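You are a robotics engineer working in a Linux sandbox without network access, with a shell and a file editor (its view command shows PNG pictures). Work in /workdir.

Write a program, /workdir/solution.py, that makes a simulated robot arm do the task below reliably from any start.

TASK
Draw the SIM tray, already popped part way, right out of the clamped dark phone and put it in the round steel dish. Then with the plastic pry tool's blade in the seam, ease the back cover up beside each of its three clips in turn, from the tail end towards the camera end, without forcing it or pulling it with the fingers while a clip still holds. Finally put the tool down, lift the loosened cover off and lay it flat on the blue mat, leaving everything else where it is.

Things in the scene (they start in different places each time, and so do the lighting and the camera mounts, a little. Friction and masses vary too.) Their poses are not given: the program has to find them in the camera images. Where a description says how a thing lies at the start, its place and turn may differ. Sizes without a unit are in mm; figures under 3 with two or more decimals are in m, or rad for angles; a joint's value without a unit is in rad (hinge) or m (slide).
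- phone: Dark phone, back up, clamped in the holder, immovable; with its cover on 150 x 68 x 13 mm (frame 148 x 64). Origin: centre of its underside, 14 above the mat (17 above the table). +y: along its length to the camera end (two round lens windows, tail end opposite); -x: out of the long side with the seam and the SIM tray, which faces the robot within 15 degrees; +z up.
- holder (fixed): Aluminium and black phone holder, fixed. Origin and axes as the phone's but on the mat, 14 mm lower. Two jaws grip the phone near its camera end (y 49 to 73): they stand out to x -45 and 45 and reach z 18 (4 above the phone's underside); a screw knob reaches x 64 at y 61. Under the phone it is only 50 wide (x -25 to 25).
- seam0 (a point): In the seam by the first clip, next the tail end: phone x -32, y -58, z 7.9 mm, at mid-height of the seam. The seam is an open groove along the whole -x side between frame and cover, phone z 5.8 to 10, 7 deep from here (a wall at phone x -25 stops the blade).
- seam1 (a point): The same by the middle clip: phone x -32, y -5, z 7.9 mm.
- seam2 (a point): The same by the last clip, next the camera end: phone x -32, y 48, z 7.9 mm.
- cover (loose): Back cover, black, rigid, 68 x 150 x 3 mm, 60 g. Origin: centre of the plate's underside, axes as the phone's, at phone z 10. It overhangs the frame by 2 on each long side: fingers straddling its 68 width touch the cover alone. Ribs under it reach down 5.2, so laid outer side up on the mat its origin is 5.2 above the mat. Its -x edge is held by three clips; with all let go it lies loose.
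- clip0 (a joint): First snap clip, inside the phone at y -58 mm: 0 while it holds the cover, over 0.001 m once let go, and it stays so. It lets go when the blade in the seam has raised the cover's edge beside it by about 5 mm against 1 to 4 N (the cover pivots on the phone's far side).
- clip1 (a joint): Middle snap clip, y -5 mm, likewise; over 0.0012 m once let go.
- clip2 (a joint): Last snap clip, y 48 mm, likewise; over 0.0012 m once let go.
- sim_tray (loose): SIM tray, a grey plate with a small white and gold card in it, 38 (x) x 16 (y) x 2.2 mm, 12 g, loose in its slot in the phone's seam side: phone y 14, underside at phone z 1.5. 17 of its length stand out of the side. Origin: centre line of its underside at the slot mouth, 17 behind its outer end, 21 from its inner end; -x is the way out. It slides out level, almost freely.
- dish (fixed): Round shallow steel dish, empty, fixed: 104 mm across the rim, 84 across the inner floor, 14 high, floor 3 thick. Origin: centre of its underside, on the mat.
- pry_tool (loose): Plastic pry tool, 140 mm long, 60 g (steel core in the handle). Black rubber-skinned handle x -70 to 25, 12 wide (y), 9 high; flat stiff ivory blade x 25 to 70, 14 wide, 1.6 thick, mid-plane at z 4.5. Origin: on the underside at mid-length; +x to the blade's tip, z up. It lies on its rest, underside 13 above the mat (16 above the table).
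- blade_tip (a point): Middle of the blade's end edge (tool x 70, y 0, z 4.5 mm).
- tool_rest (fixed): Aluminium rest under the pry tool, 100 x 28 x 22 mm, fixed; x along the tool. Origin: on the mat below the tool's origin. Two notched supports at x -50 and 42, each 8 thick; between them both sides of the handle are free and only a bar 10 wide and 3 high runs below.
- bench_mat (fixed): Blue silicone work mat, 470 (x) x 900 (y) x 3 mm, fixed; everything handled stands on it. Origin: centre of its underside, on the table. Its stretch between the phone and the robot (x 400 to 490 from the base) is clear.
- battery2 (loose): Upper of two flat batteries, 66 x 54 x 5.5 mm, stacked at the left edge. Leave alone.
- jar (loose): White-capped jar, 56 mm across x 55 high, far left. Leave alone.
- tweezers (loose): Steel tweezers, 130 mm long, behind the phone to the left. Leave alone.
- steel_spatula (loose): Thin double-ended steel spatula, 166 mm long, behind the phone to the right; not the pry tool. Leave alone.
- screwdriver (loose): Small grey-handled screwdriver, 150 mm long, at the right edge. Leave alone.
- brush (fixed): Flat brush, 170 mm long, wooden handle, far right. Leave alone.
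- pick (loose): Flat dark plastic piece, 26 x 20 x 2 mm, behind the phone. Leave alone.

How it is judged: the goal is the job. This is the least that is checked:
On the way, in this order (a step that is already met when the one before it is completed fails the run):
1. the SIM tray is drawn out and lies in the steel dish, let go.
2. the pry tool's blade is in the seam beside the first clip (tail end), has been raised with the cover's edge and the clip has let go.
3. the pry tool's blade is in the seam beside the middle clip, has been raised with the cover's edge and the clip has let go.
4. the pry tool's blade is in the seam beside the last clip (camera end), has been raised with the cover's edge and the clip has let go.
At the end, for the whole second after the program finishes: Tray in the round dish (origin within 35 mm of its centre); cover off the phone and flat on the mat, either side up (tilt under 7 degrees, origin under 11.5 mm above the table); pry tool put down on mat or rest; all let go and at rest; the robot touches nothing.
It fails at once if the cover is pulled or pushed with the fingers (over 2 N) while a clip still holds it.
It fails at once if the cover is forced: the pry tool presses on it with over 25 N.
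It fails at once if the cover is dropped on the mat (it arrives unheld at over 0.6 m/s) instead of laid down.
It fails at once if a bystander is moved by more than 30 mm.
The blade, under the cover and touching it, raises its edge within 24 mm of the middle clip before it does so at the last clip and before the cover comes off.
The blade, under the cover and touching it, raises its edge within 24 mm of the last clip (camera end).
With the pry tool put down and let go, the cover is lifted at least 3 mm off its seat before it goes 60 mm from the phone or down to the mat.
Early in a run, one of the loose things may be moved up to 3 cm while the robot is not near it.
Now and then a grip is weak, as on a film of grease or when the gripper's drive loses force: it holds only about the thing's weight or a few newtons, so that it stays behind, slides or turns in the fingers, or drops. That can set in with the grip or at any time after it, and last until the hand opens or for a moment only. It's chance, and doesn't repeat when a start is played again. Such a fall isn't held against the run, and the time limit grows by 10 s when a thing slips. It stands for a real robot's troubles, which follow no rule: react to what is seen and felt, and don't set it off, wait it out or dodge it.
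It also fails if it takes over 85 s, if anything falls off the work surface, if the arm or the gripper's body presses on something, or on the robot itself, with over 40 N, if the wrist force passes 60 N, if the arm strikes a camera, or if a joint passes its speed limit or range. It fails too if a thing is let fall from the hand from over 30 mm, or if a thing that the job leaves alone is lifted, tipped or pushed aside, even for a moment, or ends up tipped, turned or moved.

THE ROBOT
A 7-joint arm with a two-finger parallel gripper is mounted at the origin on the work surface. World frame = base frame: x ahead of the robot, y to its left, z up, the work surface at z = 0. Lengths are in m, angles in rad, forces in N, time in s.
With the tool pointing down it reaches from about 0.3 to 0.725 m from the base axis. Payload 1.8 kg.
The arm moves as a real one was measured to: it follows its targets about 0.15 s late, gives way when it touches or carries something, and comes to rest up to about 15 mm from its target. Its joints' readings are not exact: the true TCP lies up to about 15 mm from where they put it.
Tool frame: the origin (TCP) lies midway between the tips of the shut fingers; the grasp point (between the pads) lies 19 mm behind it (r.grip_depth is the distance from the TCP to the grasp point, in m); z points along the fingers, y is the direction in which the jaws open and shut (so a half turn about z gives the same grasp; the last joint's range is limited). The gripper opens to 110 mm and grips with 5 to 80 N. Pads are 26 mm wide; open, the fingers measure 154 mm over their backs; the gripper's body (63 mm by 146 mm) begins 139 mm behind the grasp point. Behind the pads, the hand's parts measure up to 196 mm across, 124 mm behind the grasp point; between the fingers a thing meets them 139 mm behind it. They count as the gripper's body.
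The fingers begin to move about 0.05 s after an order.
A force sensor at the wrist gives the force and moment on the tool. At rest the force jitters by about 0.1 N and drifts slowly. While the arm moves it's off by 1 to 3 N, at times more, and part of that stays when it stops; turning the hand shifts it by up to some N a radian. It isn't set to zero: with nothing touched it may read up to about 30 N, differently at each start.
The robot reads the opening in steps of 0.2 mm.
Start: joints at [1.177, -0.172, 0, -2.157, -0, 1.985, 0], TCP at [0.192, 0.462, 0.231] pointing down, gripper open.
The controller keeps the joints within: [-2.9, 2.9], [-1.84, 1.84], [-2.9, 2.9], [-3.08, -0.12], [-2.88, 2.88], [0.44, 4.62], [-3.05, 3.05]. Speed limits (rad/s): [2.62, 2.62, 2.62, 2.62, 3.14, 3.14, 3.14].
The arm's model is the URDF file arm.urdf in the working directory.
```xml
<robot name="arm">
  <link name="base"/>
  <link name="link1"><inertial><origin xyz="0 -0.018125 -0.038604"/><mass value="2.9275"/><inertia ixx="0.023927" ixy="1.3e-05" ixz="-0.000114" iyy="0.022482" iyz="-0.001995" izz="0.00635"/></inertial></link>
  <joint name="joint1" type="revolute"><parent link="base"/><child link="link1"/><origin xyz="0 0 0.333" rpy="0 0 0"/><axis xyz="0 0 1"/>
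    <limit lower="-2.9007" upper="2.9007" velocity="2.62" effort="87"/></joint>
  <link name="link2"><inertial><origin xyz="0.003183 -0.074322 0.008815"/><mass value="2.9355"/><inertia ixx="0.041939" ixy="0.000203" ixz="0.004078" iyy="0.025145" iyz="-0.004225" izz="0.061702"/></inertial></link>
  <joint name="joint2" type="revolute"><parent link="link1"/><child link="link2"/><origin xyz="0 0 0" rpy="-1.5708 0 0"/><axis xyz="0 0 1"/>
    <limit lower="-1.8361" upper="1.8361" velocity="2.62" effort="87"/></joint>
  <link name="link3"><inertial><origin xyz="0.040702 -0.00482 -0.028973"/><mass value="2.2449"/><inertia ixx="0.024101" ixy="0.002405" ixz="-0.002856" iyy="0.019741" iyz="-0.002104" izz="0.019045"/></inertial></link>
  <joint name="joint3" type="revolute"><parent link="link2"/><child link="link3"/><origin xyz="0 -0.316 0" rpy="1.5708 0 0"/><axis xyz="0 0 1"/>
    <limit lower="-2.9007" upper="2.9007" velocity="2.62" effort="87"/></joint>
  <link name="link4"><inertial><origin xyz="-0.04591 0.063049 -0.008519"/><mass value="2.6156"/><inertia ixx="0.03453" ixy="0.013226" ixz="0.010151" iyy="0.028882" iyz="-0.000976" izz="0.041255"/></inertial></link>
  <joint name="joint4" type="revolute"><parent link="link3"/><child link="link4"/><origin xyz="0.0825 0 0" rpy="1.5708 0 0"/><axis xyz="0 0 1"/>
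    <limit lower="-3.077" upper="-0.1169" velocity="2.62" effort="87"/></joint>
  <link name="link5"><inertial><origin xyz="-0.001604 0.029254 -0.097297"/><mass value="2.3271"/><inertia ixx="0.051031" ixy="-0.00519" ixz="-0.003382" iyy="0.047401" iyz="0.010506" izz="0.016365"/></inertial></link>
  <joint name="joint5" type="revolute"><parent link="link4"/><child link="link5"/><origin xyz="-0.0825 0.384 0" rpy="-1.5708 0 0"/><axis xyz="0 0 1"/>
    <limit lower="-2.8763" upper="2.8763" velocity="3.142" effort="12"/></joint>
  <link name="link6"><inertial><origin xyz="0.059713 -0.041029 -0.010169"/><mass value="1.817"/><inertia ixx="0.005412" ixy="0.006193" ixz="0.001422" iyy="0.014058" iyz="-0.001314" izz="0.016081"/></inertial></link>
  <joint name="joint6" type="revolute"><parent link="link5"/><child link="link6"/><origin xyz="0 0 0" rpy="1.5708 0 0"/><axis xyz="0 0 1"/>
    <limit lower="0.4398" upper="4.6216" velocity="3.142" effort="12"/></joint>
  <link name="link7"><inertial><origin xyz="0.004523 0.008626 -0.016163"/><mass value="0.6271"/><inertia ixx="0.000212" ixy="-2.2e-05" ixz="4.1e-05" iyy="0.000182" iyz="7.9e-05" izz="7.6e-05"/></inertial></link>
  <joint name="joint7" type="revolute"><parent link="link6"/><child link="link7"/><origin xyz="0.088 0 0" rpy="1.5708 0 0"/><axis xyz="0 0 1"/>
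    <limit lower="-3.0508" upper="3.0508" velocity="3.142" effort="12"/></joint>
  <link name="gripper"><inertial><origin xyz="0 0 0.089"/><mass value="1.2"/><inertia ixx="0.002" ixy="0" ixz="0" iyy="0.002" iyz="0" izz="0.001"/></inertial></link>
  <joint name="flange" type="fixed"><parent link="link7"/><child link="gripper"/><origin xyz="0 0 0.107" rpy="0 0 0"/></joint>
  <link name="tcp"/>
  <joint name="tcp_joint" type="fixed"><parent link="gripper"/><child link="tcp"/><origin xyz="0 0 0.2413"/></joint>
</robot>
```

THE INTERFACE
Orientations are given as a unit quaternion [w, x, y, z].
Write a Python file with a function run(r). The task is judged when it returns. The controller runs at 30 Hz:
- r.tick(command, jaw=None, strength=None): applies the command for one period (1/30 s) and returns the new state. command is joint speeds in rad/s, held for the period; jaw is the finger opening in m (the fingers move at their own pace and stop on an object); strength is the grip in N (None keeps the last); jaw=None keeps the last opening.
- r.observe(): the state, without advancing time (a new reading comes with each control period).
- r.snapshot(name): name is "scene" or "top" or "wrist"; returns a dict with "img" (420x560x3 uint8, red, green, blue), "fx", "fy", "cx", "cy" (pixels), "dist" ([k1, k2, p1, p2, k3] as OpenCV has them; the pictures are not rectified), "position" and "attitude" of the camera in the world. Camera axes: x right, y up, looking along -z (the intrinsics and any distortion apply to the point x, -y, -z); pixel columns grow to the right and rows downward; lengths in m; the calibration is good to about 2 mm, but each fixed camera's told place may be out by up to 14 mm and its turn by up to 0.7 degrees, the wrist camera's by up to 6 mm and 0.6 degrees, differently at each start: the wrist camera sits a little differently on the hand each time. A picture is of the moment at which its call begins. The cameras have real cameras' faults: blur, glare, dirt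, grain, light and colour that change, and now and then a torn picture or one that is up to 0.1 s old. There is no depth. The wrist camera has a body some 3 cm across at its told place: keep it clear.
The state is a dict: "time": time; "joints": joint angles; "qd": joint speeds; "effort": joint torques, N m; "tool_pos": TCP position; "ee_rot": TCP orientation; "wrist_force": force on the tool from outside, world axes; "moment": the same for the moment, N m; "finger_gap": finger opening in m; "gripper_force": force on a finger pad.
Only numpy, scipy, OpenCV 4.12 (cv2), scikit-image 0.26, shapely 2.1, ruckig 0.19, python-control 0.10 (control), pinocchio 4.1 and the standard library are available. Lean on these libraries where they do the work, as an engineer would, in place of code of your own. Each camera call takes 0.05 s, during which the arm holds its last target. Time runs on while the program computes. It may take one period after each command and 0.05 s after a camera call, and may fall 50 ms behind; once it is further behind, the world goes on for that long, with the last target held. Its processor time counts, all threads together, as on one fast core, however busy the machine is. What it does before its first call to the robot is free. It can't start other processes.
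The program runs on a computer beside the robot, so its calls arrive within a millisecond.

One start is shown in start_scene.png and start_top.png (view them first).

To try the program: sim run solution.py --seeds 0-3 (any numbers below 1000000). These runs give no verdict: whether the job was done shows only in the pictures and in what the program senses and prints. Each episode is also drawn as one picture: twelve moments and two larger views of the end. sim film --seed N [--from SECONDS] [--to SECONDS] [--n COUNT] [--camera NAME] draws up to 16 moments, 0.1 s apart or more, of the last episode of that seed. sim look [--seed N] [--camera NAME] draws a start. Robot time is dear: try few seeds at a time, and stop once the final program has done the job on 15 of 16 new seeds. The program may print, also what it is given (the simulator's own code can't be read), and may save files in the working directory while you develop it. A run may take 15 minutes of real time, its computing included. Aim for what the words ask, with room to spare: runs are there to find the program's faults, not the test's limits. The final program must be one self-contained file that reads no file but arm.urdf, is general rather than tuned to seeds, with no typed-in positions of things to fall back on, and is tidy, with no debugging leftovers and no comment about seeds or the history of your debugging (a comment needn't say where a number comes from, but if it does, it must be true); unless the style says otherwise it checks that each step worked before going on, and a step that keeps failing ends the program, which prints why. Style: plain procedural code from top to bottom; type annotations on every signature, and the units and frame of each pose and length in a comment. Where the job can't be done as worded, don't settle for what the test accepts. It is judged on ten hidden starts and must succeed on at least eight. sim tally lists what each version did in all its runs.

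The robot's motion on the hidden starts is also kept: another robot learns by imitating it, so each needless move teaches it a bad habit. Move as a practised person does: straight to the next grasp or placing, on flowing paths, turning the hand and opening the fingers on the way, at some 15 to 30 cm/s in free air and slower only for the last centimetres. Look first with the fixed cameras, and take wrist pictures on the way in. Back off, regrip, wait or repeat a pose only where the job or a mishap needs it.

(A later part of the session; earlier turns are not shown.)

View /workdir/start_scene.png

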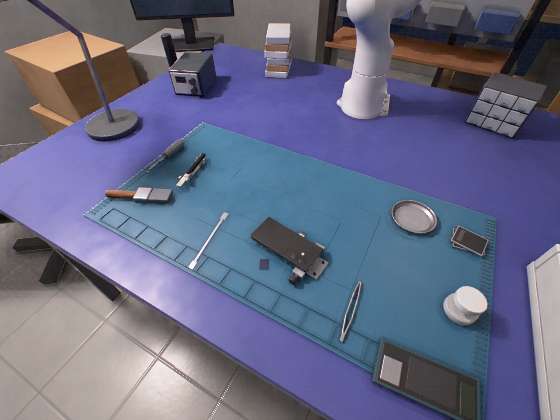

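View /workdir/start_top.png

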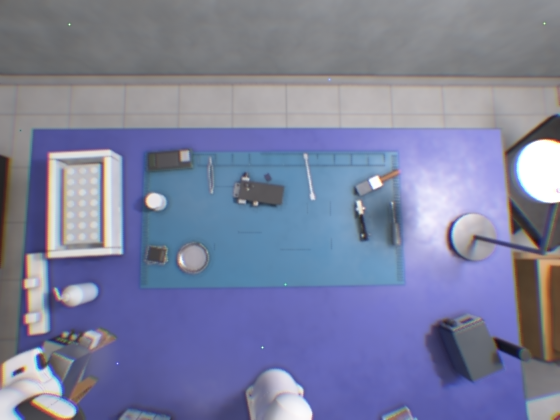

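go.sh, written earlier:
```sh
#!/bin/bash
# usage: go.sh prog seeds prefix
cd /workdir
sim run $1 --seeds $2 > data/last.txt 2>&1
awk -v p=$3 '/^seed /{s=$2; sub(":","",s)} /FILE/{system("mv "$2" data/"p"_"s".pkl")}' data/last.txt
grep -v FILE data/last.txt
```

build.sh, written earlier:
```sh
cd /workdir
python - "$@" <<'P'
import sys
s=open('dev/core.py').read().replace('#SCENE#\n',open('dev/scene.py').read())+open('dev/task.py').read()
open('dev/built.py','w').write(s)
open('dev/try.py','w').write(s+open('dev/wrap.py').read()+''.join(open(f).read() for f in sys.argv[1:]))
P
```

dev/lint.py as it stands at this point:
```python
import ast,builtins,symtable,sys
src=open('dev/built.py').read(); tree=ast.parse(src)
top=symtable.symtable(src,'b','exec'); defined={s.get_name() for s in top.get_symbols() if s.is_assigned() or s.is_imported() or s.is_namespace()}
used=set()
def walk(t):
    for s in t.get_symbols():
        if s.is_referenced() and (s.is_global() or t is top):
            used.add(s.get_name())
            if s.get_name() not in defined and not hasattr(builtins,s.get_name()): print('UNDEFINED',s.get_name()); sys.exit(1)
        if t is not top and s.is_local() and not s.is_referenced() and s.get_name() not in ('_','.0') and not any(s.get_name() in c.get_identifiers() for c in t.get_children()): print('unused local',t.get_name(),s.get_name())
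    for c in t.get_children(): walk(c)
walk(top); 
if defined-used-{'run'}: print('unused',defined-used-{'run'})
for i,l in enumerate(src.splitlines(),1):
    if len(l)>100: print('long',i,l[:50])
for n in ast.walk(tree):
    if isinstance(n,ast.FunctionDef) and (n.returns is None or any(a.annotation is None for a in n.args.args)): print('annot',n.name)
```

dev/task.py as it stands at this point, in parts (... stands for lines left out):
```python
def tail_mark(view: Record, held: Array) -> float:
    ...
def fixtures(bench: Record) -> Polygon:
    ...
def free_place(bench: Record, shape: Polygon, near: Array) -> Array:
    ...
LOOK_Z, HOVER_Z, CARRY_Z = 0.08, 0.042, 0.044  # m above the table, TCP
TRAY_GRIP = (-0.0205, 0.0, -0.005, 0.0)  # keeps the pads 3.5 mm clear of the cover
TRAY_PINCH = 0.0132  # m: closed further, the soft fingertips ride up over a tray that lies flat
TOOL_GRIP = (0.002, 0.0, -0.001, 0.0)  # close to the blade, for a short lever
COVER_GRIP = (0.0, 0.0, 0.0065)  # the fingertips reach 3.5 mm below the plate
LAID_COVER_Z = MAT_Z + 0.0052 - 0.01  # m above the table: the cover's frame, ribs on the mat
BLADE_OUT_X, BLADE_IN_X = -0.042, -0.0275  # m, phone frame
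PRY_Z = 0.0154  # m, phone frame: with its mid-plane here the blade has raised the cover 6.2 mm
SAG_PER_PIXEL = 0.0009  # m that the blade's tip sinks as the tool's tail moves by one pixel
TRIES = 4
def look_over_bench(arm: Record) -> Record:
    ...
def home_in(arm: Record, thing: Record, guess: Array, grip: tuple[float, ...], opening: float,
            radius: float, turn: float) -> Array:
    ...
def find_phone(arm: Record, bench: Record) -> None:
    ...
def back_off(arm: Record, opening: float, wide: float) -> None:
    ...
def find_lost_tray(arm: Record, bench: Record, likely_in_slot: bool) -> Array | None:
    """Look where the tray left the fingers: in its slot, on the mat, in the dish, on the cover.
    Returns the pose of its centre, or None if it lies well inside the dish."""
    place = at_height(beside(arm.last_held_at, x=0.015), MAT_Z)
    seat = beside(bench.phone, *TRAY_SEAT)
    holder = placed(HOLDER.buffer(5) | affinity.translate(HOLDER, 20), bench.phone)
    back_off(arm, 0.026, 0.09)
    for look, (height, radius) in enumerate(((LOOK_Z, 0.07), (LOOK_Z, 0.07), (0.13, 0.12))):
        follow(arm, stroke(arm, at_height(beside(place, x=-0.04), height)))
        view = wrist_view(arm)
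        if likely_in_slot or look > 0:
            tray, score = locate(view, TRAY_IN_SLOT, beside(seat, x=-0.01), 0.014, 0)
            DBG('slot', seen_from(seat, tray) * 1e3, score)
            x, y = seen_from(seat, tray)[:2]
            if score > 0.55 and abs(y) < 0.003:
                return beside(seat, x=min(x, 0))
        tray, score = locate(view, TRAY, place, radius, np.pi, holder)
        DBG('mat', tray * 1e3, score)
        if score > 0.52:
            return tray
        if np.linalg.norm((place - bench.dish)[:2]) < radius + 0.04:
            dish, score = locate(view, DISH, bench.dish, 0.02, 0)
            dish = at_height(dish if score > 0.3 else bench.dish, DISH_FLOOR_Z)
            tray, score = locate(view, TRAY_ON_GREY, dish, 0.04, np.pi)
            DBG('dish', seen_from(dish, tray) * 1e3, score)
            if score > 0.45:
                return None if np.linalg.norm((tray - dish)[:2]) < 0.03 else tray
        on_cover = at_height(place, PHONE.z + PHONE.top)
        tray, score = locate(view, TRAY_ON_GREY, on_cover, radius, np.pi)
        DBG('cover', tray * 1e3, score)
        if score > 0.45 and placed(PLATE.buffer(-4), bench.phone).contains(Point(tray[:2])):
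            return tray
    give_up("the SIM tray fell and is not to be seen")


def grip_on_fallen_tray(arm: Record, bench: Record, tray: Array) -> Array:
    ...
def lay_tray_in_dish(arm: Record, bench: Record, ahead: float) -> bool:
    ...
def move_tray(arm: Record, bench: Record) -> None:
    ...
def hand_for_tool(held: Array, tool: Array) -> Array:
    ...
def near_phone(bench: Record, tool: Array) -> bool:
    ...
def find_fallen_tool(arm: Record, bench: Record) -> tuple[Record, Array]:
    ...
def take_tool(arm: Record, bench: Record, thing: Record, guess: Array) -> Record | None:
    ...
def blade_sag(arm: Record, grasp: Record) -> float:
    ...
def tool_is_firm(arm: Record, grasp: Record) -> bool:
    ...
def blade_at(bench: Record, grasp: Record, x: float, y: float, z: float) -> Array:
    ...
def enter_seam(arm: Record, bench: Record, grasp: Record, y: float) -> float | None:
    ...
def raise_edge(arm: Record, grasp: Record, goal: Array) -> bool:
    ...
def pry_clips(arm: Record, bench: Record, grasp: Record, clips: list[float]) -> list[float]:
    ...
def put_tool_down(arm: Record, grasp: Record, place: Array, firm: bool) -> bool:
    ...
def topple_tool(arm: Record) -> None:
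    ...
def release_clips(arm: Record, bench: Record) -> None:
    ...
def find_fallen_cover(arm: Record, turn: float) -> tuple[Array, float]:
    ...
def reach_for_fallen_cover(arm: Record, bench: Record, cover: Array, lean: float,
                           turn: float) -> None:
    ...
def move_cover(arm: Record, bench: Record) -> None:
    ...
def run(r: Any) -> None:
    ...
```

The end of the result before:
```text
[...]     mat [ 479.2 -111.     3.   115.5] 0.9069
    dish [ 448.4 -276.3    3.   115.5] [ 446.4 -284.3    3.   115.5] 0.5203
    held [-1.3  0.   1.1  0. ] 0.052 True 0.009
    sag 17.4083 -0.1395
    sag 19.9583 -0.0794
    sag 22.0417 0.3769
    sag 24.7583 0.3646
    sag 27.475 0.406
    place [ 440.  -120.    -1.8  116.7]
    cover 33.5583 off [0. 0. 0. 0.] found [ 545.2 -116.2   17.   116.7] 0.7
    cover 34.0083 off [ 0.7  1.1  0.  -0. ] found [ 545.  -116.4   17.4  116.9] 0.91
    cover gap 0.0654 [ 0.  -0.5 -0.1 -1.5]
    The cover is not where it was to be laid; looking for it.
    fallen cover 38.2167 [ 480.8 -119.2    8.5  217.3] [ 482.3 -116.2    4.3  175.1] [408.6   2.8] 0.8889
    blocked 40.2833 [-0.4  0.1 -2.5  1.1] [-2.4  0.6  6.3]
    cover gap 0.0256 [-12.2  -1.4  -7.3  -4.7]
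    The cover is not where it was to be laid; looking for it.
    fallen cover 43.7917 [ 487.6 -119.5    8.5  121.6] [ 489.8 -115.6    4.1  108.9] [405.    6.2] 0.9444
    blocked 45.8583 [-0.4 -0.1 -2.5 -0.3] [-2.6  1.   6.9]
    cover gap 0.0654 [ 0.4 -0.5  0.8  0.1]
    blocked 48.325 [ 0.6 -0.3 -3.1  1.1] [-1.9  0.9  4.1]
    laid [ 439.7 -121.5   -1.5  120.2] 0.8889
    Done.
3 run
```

```bash
cd /workdir; sed -i 's/if score > 0.55 and abs(y) < 0.003:/if score > 0.66 and abs(y) < 0.003:/' dev/task.py; bash dev/build.sh | grep -v "unused local"; cp dev/built.py solution.py; grep -n -i "dbg\|seed\|debug" solution.py; wc solution.py; sim run solution.py --seeds 100-103
```

```text
unused {'TRAY_END'}
 1118  7371 54467 solution.py
seed 100: ran (35.1 s, 0.18 s of it while the program computed)
  peaks (forces smoothed over 0.04 s; joint_speed as a share of its limit): {'wrist_N': 1.88, 'joint_speed': 0.35}
  printed:
    Done.
seed 101: ran (56.55 s, 0.62 s of it while the program computed)
  peaks (forces smoothed over 0.04 s; joint_speed as a share of its limit): {'wrist_N': 9.42, 'joint_speed': 0.45}
  printed:
    The pry tool is not firmly in the fingers; taking it again.
    The pry tool is not firmly in the fingers; taking it again.
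    Done.
seed 102: ran (50.85 s, 0.62 s of it while the program computed)
  peaks (forces smoothed over 0.04 s; joint_speed as a share of its limit): {'wrist_N': 8.32, 'joint_speed': 0.36}
  printed:
    The pry tool is not firmly in the fingers; taking it again.
    The pry tool is not firmly in the fingers; taking it again.
    Done.
seed 103: ran (36.77 s, 0.18 s of it while the program computed)
  peaks (forces smoothed over 0.04 s; joint_speed as a share of its limit): {'wrist_N': 1.88, 'joint_speed': 0.29}
  printed:
    Done.
seed 100 drawn, picture: /workdir/pics/film_92_100.png
seed 101 drawn, picture: /workdir/pics/film_92_101.png
seed 102 drawn, picture: /workdir/pics/film_92_102.png
seed 103 drawn, picture: /workdir/pics/film_92_103.png
4 run
```

View /workdir/pics/film_92_101.png

View /workdir/pics/film_92_102.png

```bash
cd /workdir; sim tally | tail -3
```

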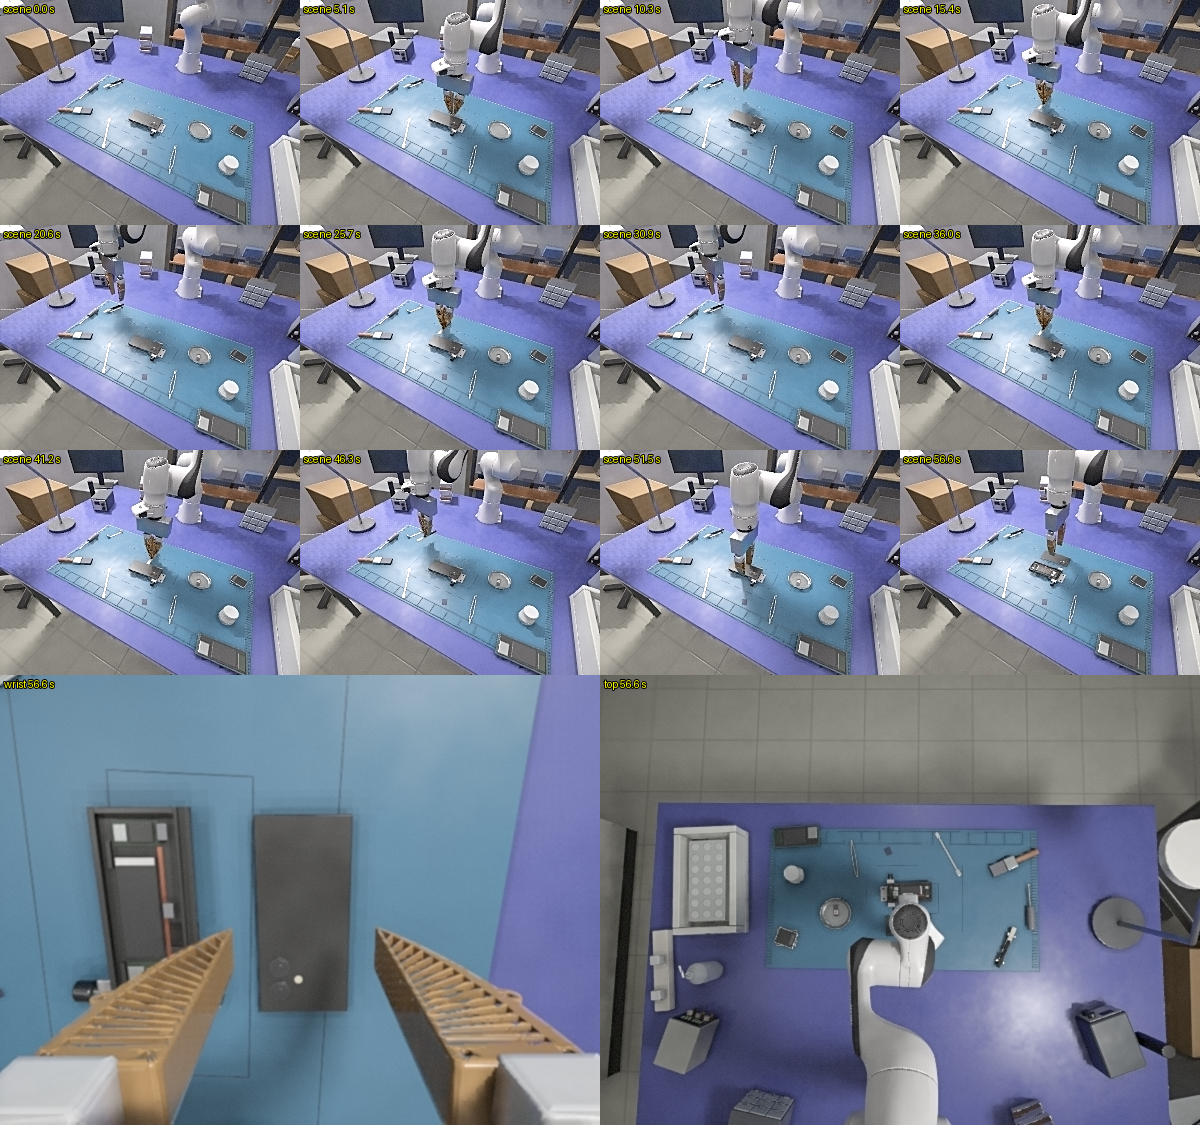

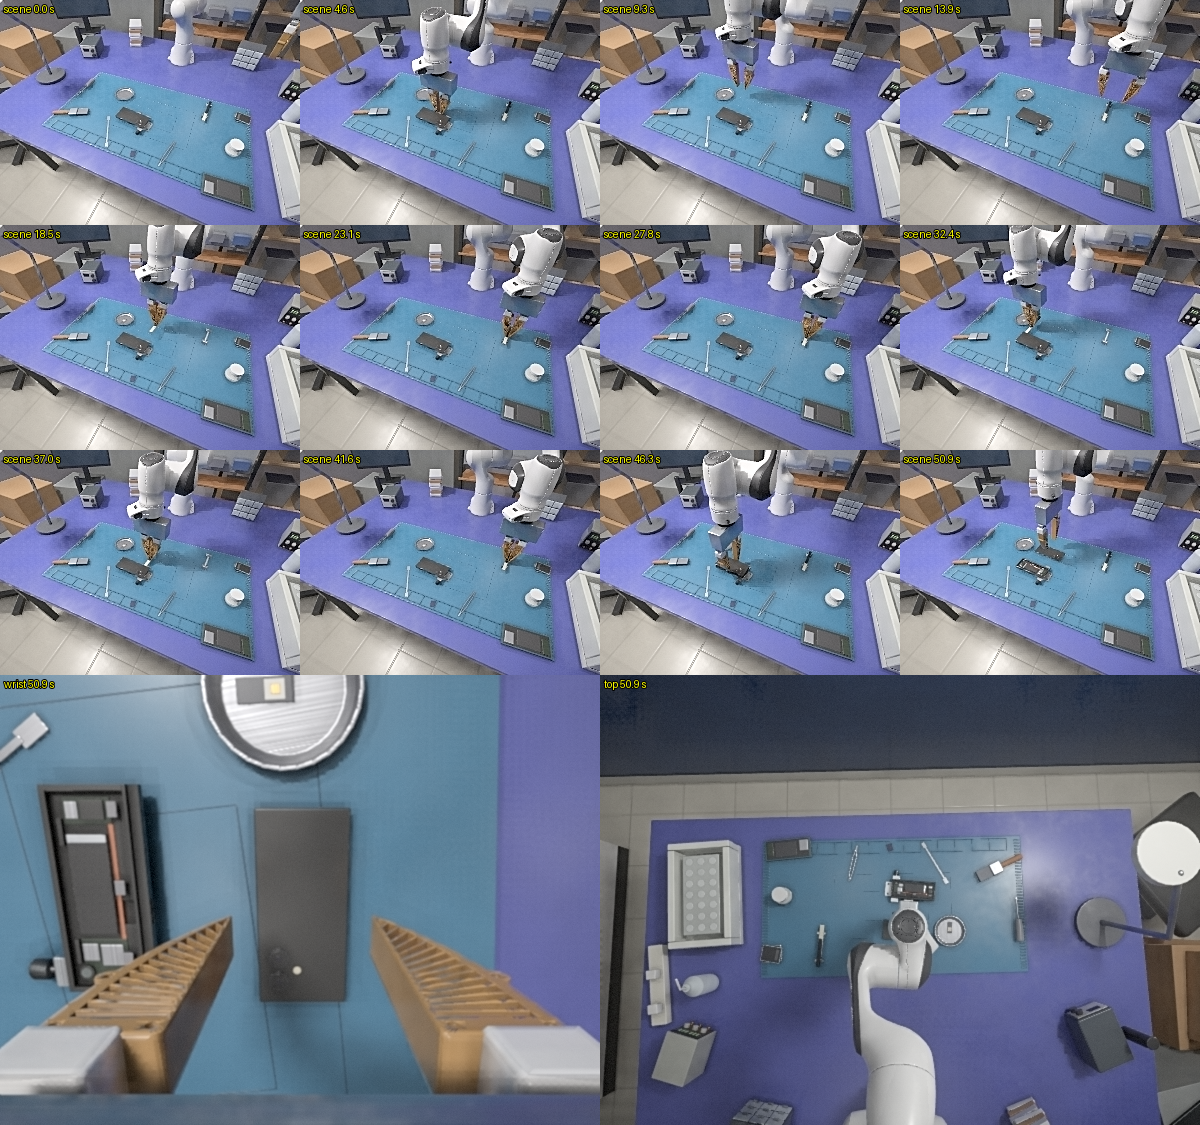

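```text
version 15, dev/try.py: 2 runs, on seeds 23-24; peak wrist force 7 N, highest fall 1 mm, largest shift of a thing to be left alone 0 mm
version 16, dev/try.py: 3 runs, on seeds 24-26; peak wrist force 18 N, highest fall 18 mm, largest shift of a thing to be left alone 0 mm
version 17, solution.py as it stands: 4 runs, on seeds 100-103; peak wrist force 9 N, highest fall 2 mm, largest shift of a thing to be left alone 0 mm
```

```bash
cd /workdir; dev/go.sh dev/try.py 101-102 r | grep -v "phone\|pry tool [0-9]\|drawn"
```

```text
seed 101: ran (35.75 s, 0.17 s of it while the program computed)
  peaks (forces smoothed over 0.04 s; joint_speed as a share of its limit): {'wrist_N': 1.97, 'joint_speed': 0.45}
  printed:
    dish [523.8 221.7   3.   60.6] [521.8 223.7   3.   60.6] 0.6742
    held [-2.   0.   1.1  0. ] -0.3088 True 0.009
    sag 13.5 -0.2521
    sag 15.45 -0.1787
    sag 17.5333 0.1402
    sag 20.25 0.1516
    sag 22.9667 0.131
    place [488.  -18.   -1.8  60.6]
    cover 29.2167 off [0. 0. 0. 0.] found [594.2 -18.3  16.4  58.3] 0.76
    cover 29.6667 off [ 0.3  0.5 -0.6 -2.2] found [594.3 -18.4  16.8  59.3] 0.87
    cover gap 0.0654 [-0.   0.5 -0.2 -1.3]
    laid [488.1 -18.9  -1.3  63.5] 0.7407
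    Done.
seed 102: ran (46.84 s, 0.39 s of it while the program computed)
  peaks (forces smoothed over 0.04 s; joint_speed as a share of its limit): {'wrist_N': 9.73, 'joint_speed': 0.36}
  printed:
    dish [ 485.4 -183.4    3.   -94.6] [ 487.4 -187.4    3.   -94.6] 0.6865
    held [-1.7  0.   1.1  0. ] -0.1655 True 0.009
    sag 12.9 -0.2555
    sag 15.25 nan
    sag 15.3667 nan
    blocked 18.9 [-0.7 -0.6 -9.1  0.3] [-1.  -1.   8.4]
    The pry tool is not firmly in the fingers; taking it again.
    fallen 20.8667 0.6988 1.0 [444.6 251.2  16.5 -94. ]
    fallen 21.0083 0.4404 0.4688 [444.3 253.6  12.3 -13.3]
    held [-2.1  0.   1.1  0. ] -0.2465 True 0.006
    sag 23.875 -0.2289
    sag 26.225 -0.1198
    sag 28.3083 0.7736
    sag 31.025 0.6845
    sag 33.7417 0.7304
    short 0.9044
    sag 34.1917 0.7082
    place [488.  -36.   -1.8 -94.6]
    cover 40.175 off [0. 0. 0. 0.] found [625.7 -65.1  17.8 -91.2] 0.67
    cover 40.625 off [-0.1  0.3  0.8  3.4] found [626.  -64.4  16.1 -90.3] 0.76
    cover gap 0.0636 [ 0.1 -0.7 -0.2 -1.6]
    laid [487.7 -36.4  -0.7 -95.4] 0.8889
    Done.
2 run
```

```bash
cd /workdir; sim run solution.py --seeds 104-109 | grep -v "printed:"
```

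```text
seed 104: ran (35.6 s, 0.18 s of it while the program computed)
  peaks (forces smoothed over 0.04 s; joint_speed as a share of its limit): {'wrist_N': 1.84, 'joint_speed': 0.47}
    Done.
seed 105: ran (35.66 s, 0.17 s of it while the program computed)
  peaks (forces smoothed over 0.04 s; joint_speed as a share of its limit): {'wrist_N': 1.86, 'joint_speed': 0.55}
    Done.
seed 106: ran (34.71 s, 0.16 s of it while the program computed)
  peaks (forces smoothed over 0.04 s; joint_speed as a share of its limit): {'wrist_N': 1.89, 'joint_speed': 0.4}
    Done.
seed 107: ran (36.96 s, 0.17 s of it while the program computed)
  peaks (forces smoothed over 0.04 s; joint_speed as a share of its limit): {'wrist_N': 1.83, 'joint_speed': 0.38}
    Done.
seed 108: ran (44.3 s, 0.37 s of it while the program computed)
  peaks (forces smoothed over 0.04 s; joint_speed as a share of its limit): {'wrist_N': 1.81, 'joint_speed': 0.34}
    The pry tool is not firmly in the fingers; taking it again.
    Done.
seed 109: ran (34.69 s, 0.17 s of it while the program computed)
  peaks (forces smoothed over 0.04 s; joint_speed as a share of its limit): {'wrist_N': 1.92, 'joint_speed': 0.32}
    Done.
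seed 104 drawn, picture: /workdir/pics/film_100_104.png
seed 105 drawn, picture: /workdir/pics/film_100_105.png
seed 106 drawn, picture: /workdir/pics/film_100_106.png
seed 107 drawn, picture: /workdir/pics/film_100_107.png
seed 108 drawn, picture: /workdir/pics/film_100_108.png
seed 109 drawn, picture: /workdir/pics/film_100_109.png
6 run
```

```bash
cd /workdir; sim run solution.py --seeds 110-115 | grep -v "printed:"; sim tally | tail -3
```

```text
seed 110: ran (43.42 s, 0.38 s of it while the program computed)
  peaks (forces smoothed over 0.04 s; joint_speed as a share of its limit): {'wrist_N': 9.93, 'joint_speed': 0.38}
    The pry tool is not firmly in the fingers; taking it again.
    Done.
seed 111: ran (35.72 s, 0.17 s of it while the program computed)
  peaks (forces smoothed over 0.04 s; joint_speed as a share of its limit): {'wrist_N': 1.84, 'joint_speed': 0.32}
    Done.
seed 112: ran (36.75 s, 0.17 s of it while the program computed)
  peaks (forces smoothed over 0.04 s; joint_speed as a share of its limit): {'wrist_N': 1.9, 'joint_speed': 0.41}
    Done.
seed 113: ran (35.45 s, 0.17 s of it while the program computed)
  peaks (forces smoothed over 0.04 s; joint_speed as a share of its limit): {'wrist_N': 1.9, 'joint_speed': 0.59}
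    Done.
seed 114: ran (35.89 s, 0.17 s of it while the program computed)
  peaks (forces smoothed over 0.04 s; joint_speed as a share of its limit): {'wrist_N': 1.93, 'joint_speed': 0.33}
    Done.
seed 115: ran (39.27 s, 0.38 s of it while the program computed)
  peaks (forces smoothed over 0.04 s; joint_speed as a share of its limit): {'wrist_N': 1.84, 'joint_speed': 0.55}
    The pry tool is not firmly in the fingers; taking it again.
    Done.
seed 110 drawn, picture: /workdir/pics/film_106_110.png
seed 111 drawn, picture: /workdir/pics/film_106_111.png
seed 112 drawn, picture: /workdir/pics/film_106_112.png
seed 113 drawn, picture: /workdir/pics/film_106_113.png
seed 114 drawn, picture: /workdir/pics/film_106_114.png
seed 115 drawn, picture: /workdir/pics/film_106_115.png
6 run
version 16, dev/try.py: 3 runs, on seeds 24-26; peak wrist force 18 N, highest fall 18 mm, largest shift of a thing to be left alone 0 mm
version 17, solution.py as it stands: 16 runs, on seeds 100-115; peak wrist force 10 N, highest fall 2 mm, largest shift of a thing to be left alone 0 mm
version 18, dev/try.py: 2 runs, on seeds 101-102; peak wrist force 10 N, highest fall 2 mm, largest shift of a thing to be left alone 0 mm
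```

```bash
cd /workdir; python - <<'E'
import cv2,glob,numpy as np
for k,rng in enumerate((range(100,108),range(108,116))):
    T=[]
    for s in rng:
        f=[x for x in glob.glob(f'pics/film_*_{s}.png') if x.split('_')[1] in('92','100','106')][0]
        im=cv2.imread(f); w=cv2.resize(im[675:,:600],(480,360)); t=cv2.resize(im[675+125:675+320,730:1080],(646,360),interpolation=cv2.INTER_CUBIC)
        x=np.hstack([w,t]); cv2.putText(x,str(s),(490,30),0,1,(0,255,255),2); T.append(x)
    cv2.imwrite(f'pics/end{k}.png',np.vstack([np.hstack(T[i:i+2]) for i in range(0,8,2)]))
E
```

View /workdir/pics/end0.png

View /workdir/pics/end1.png

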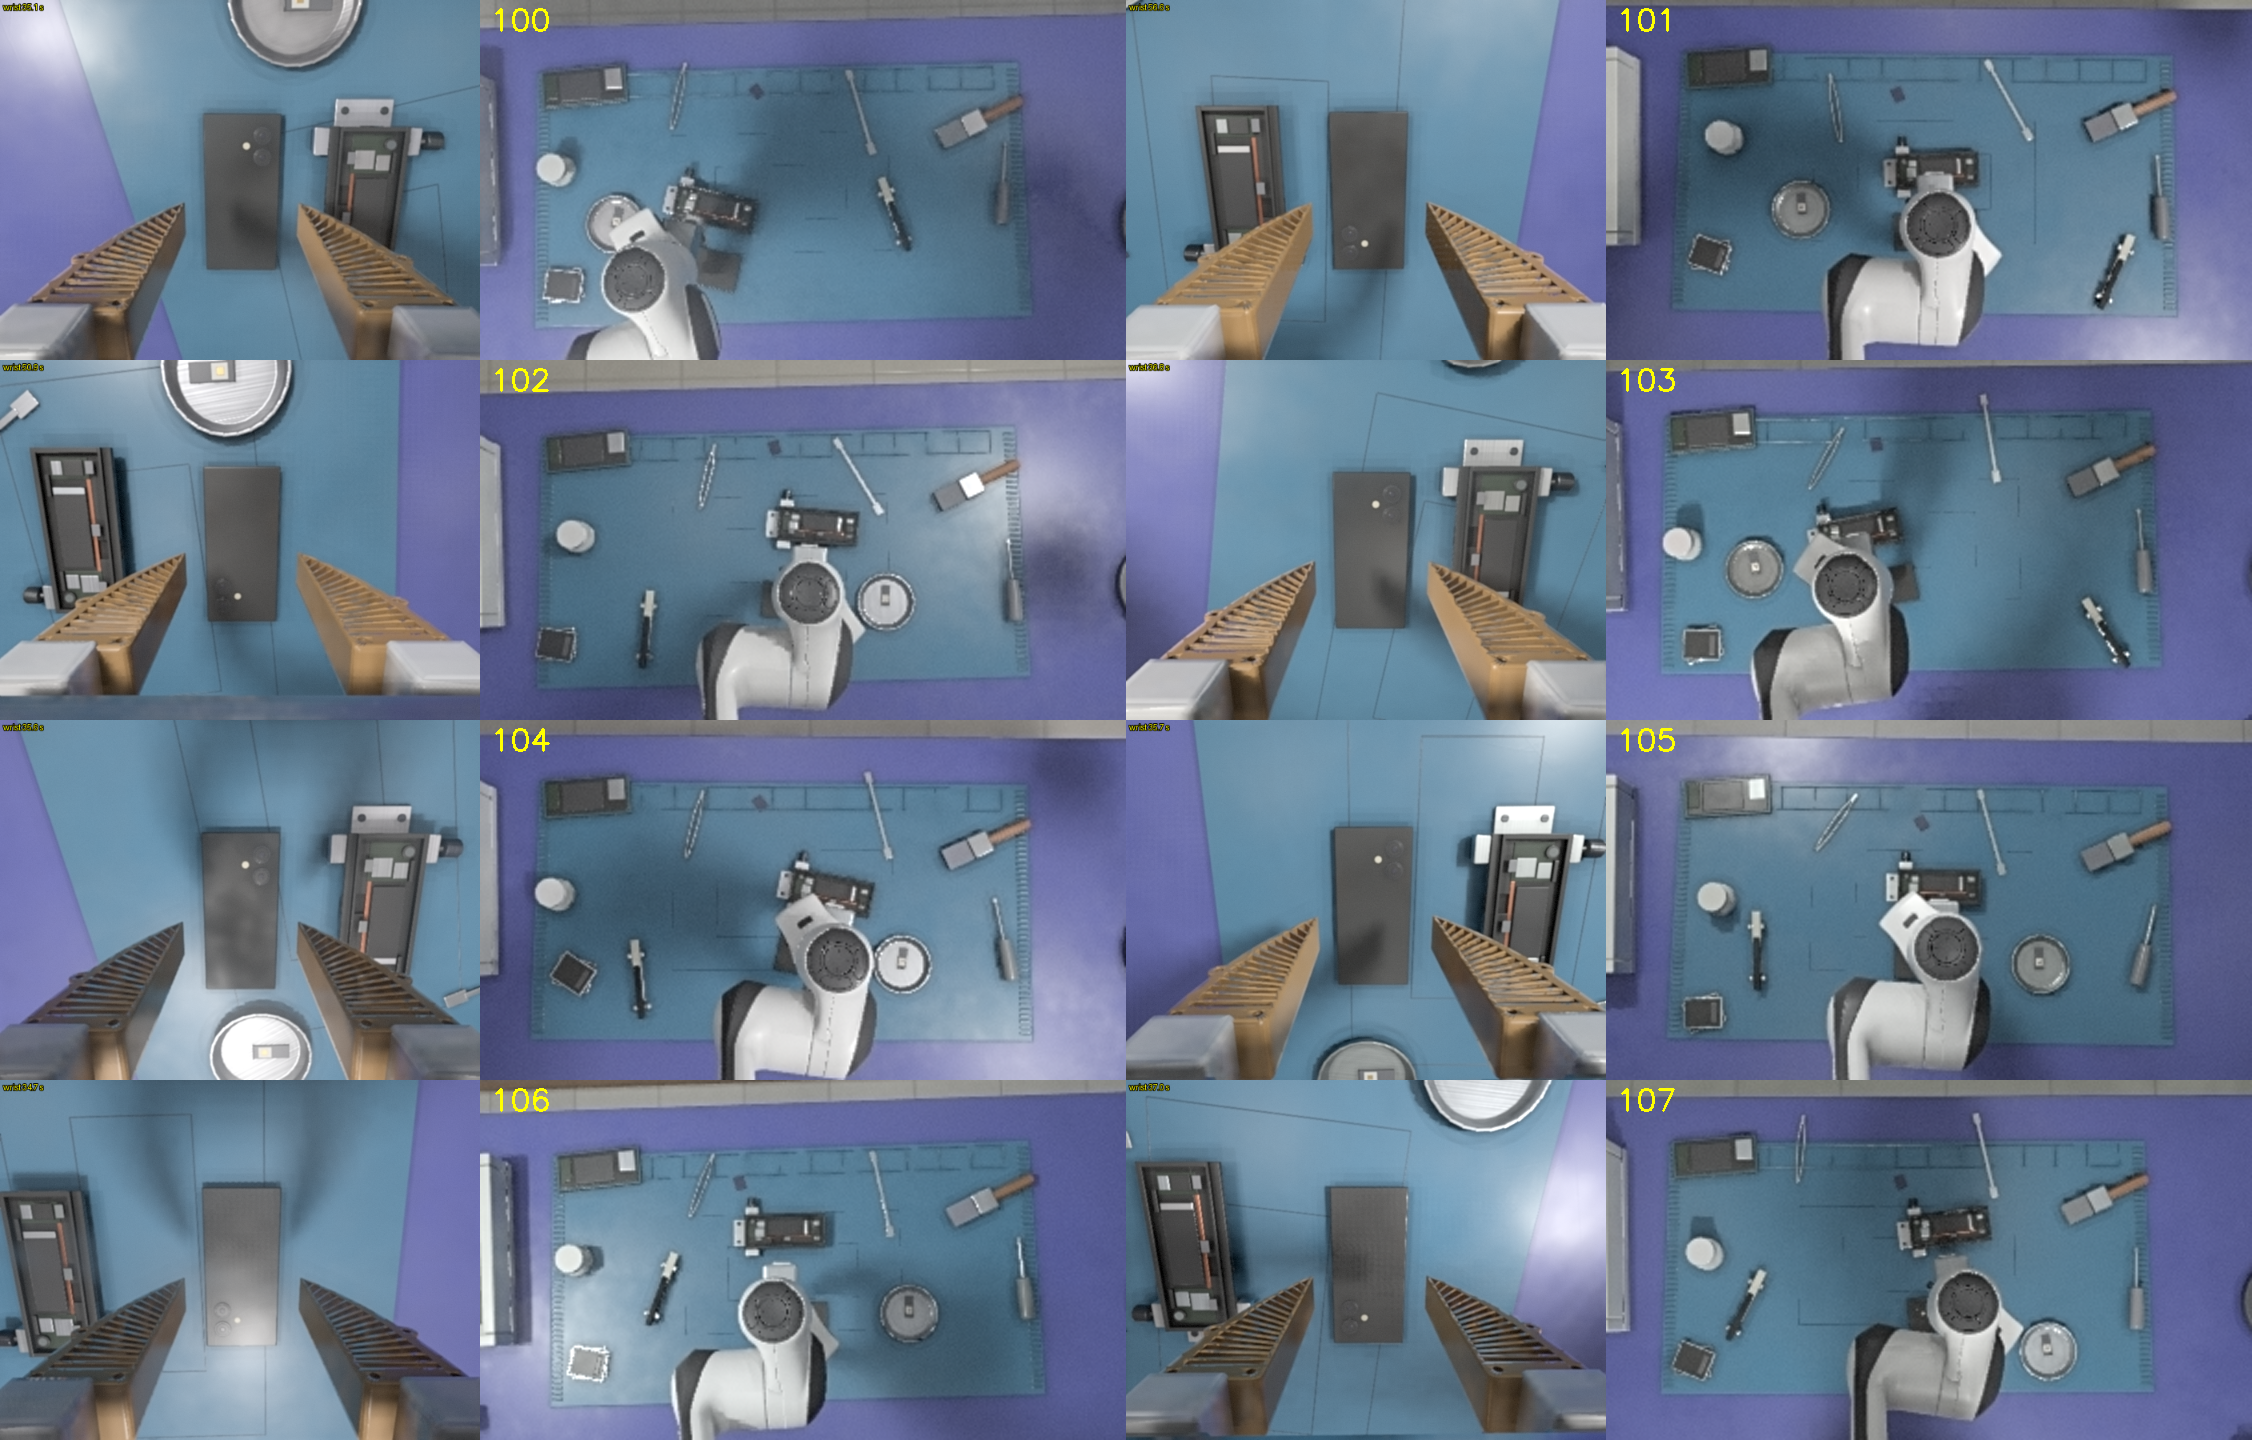

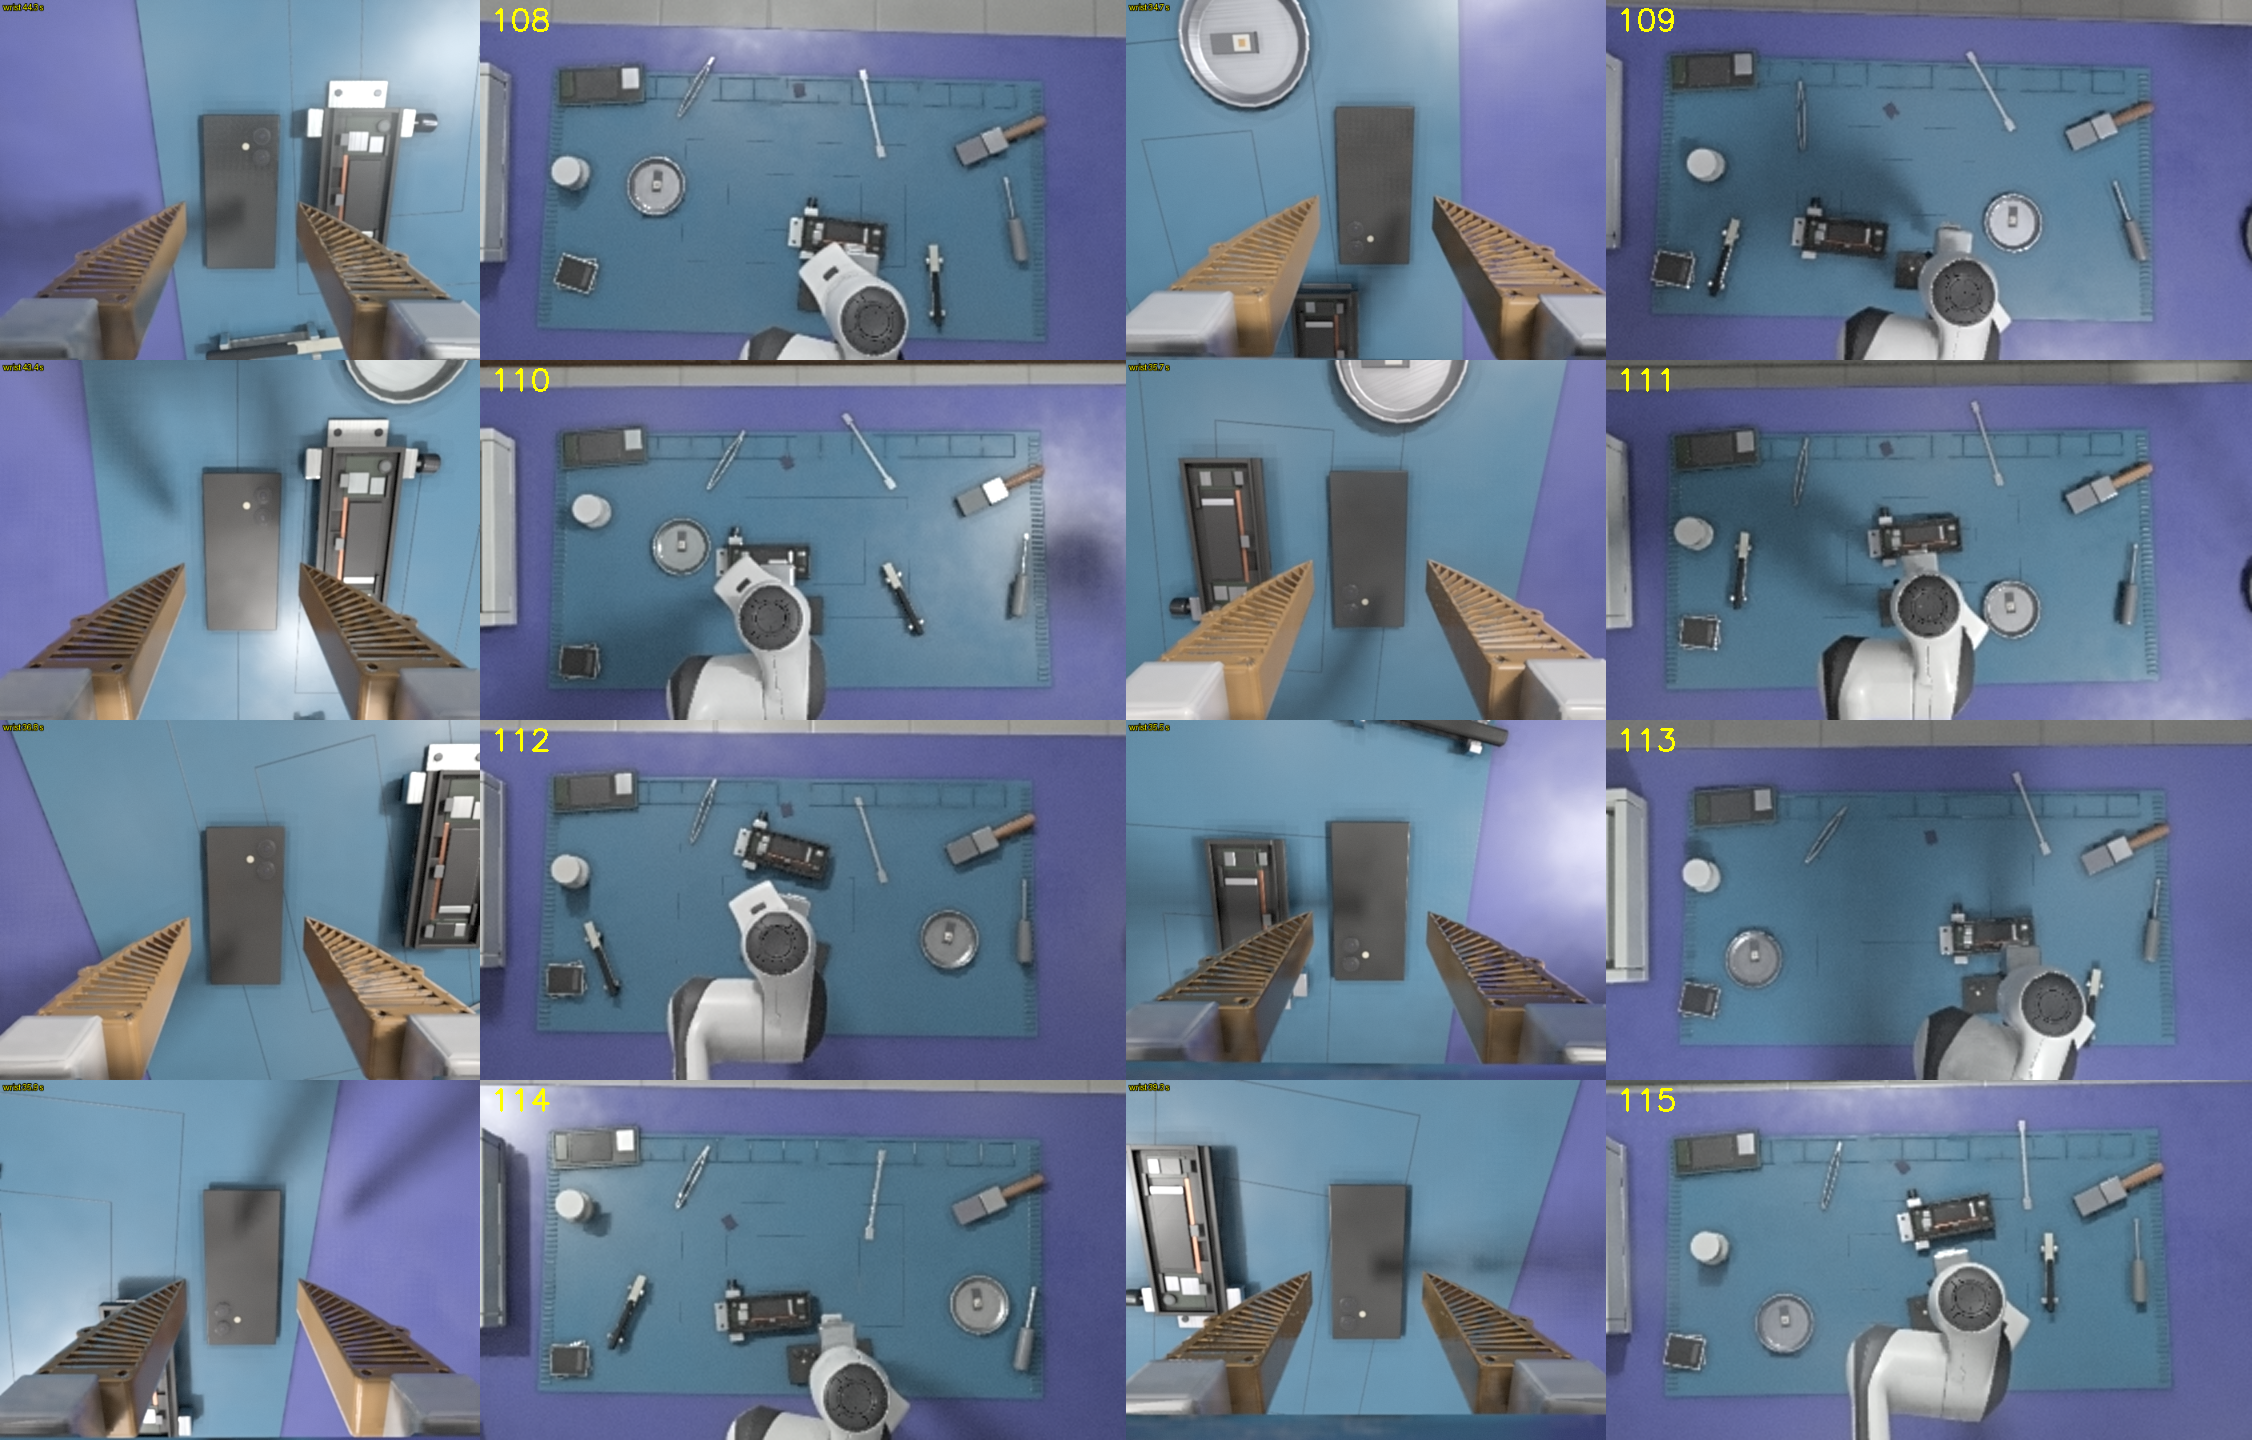

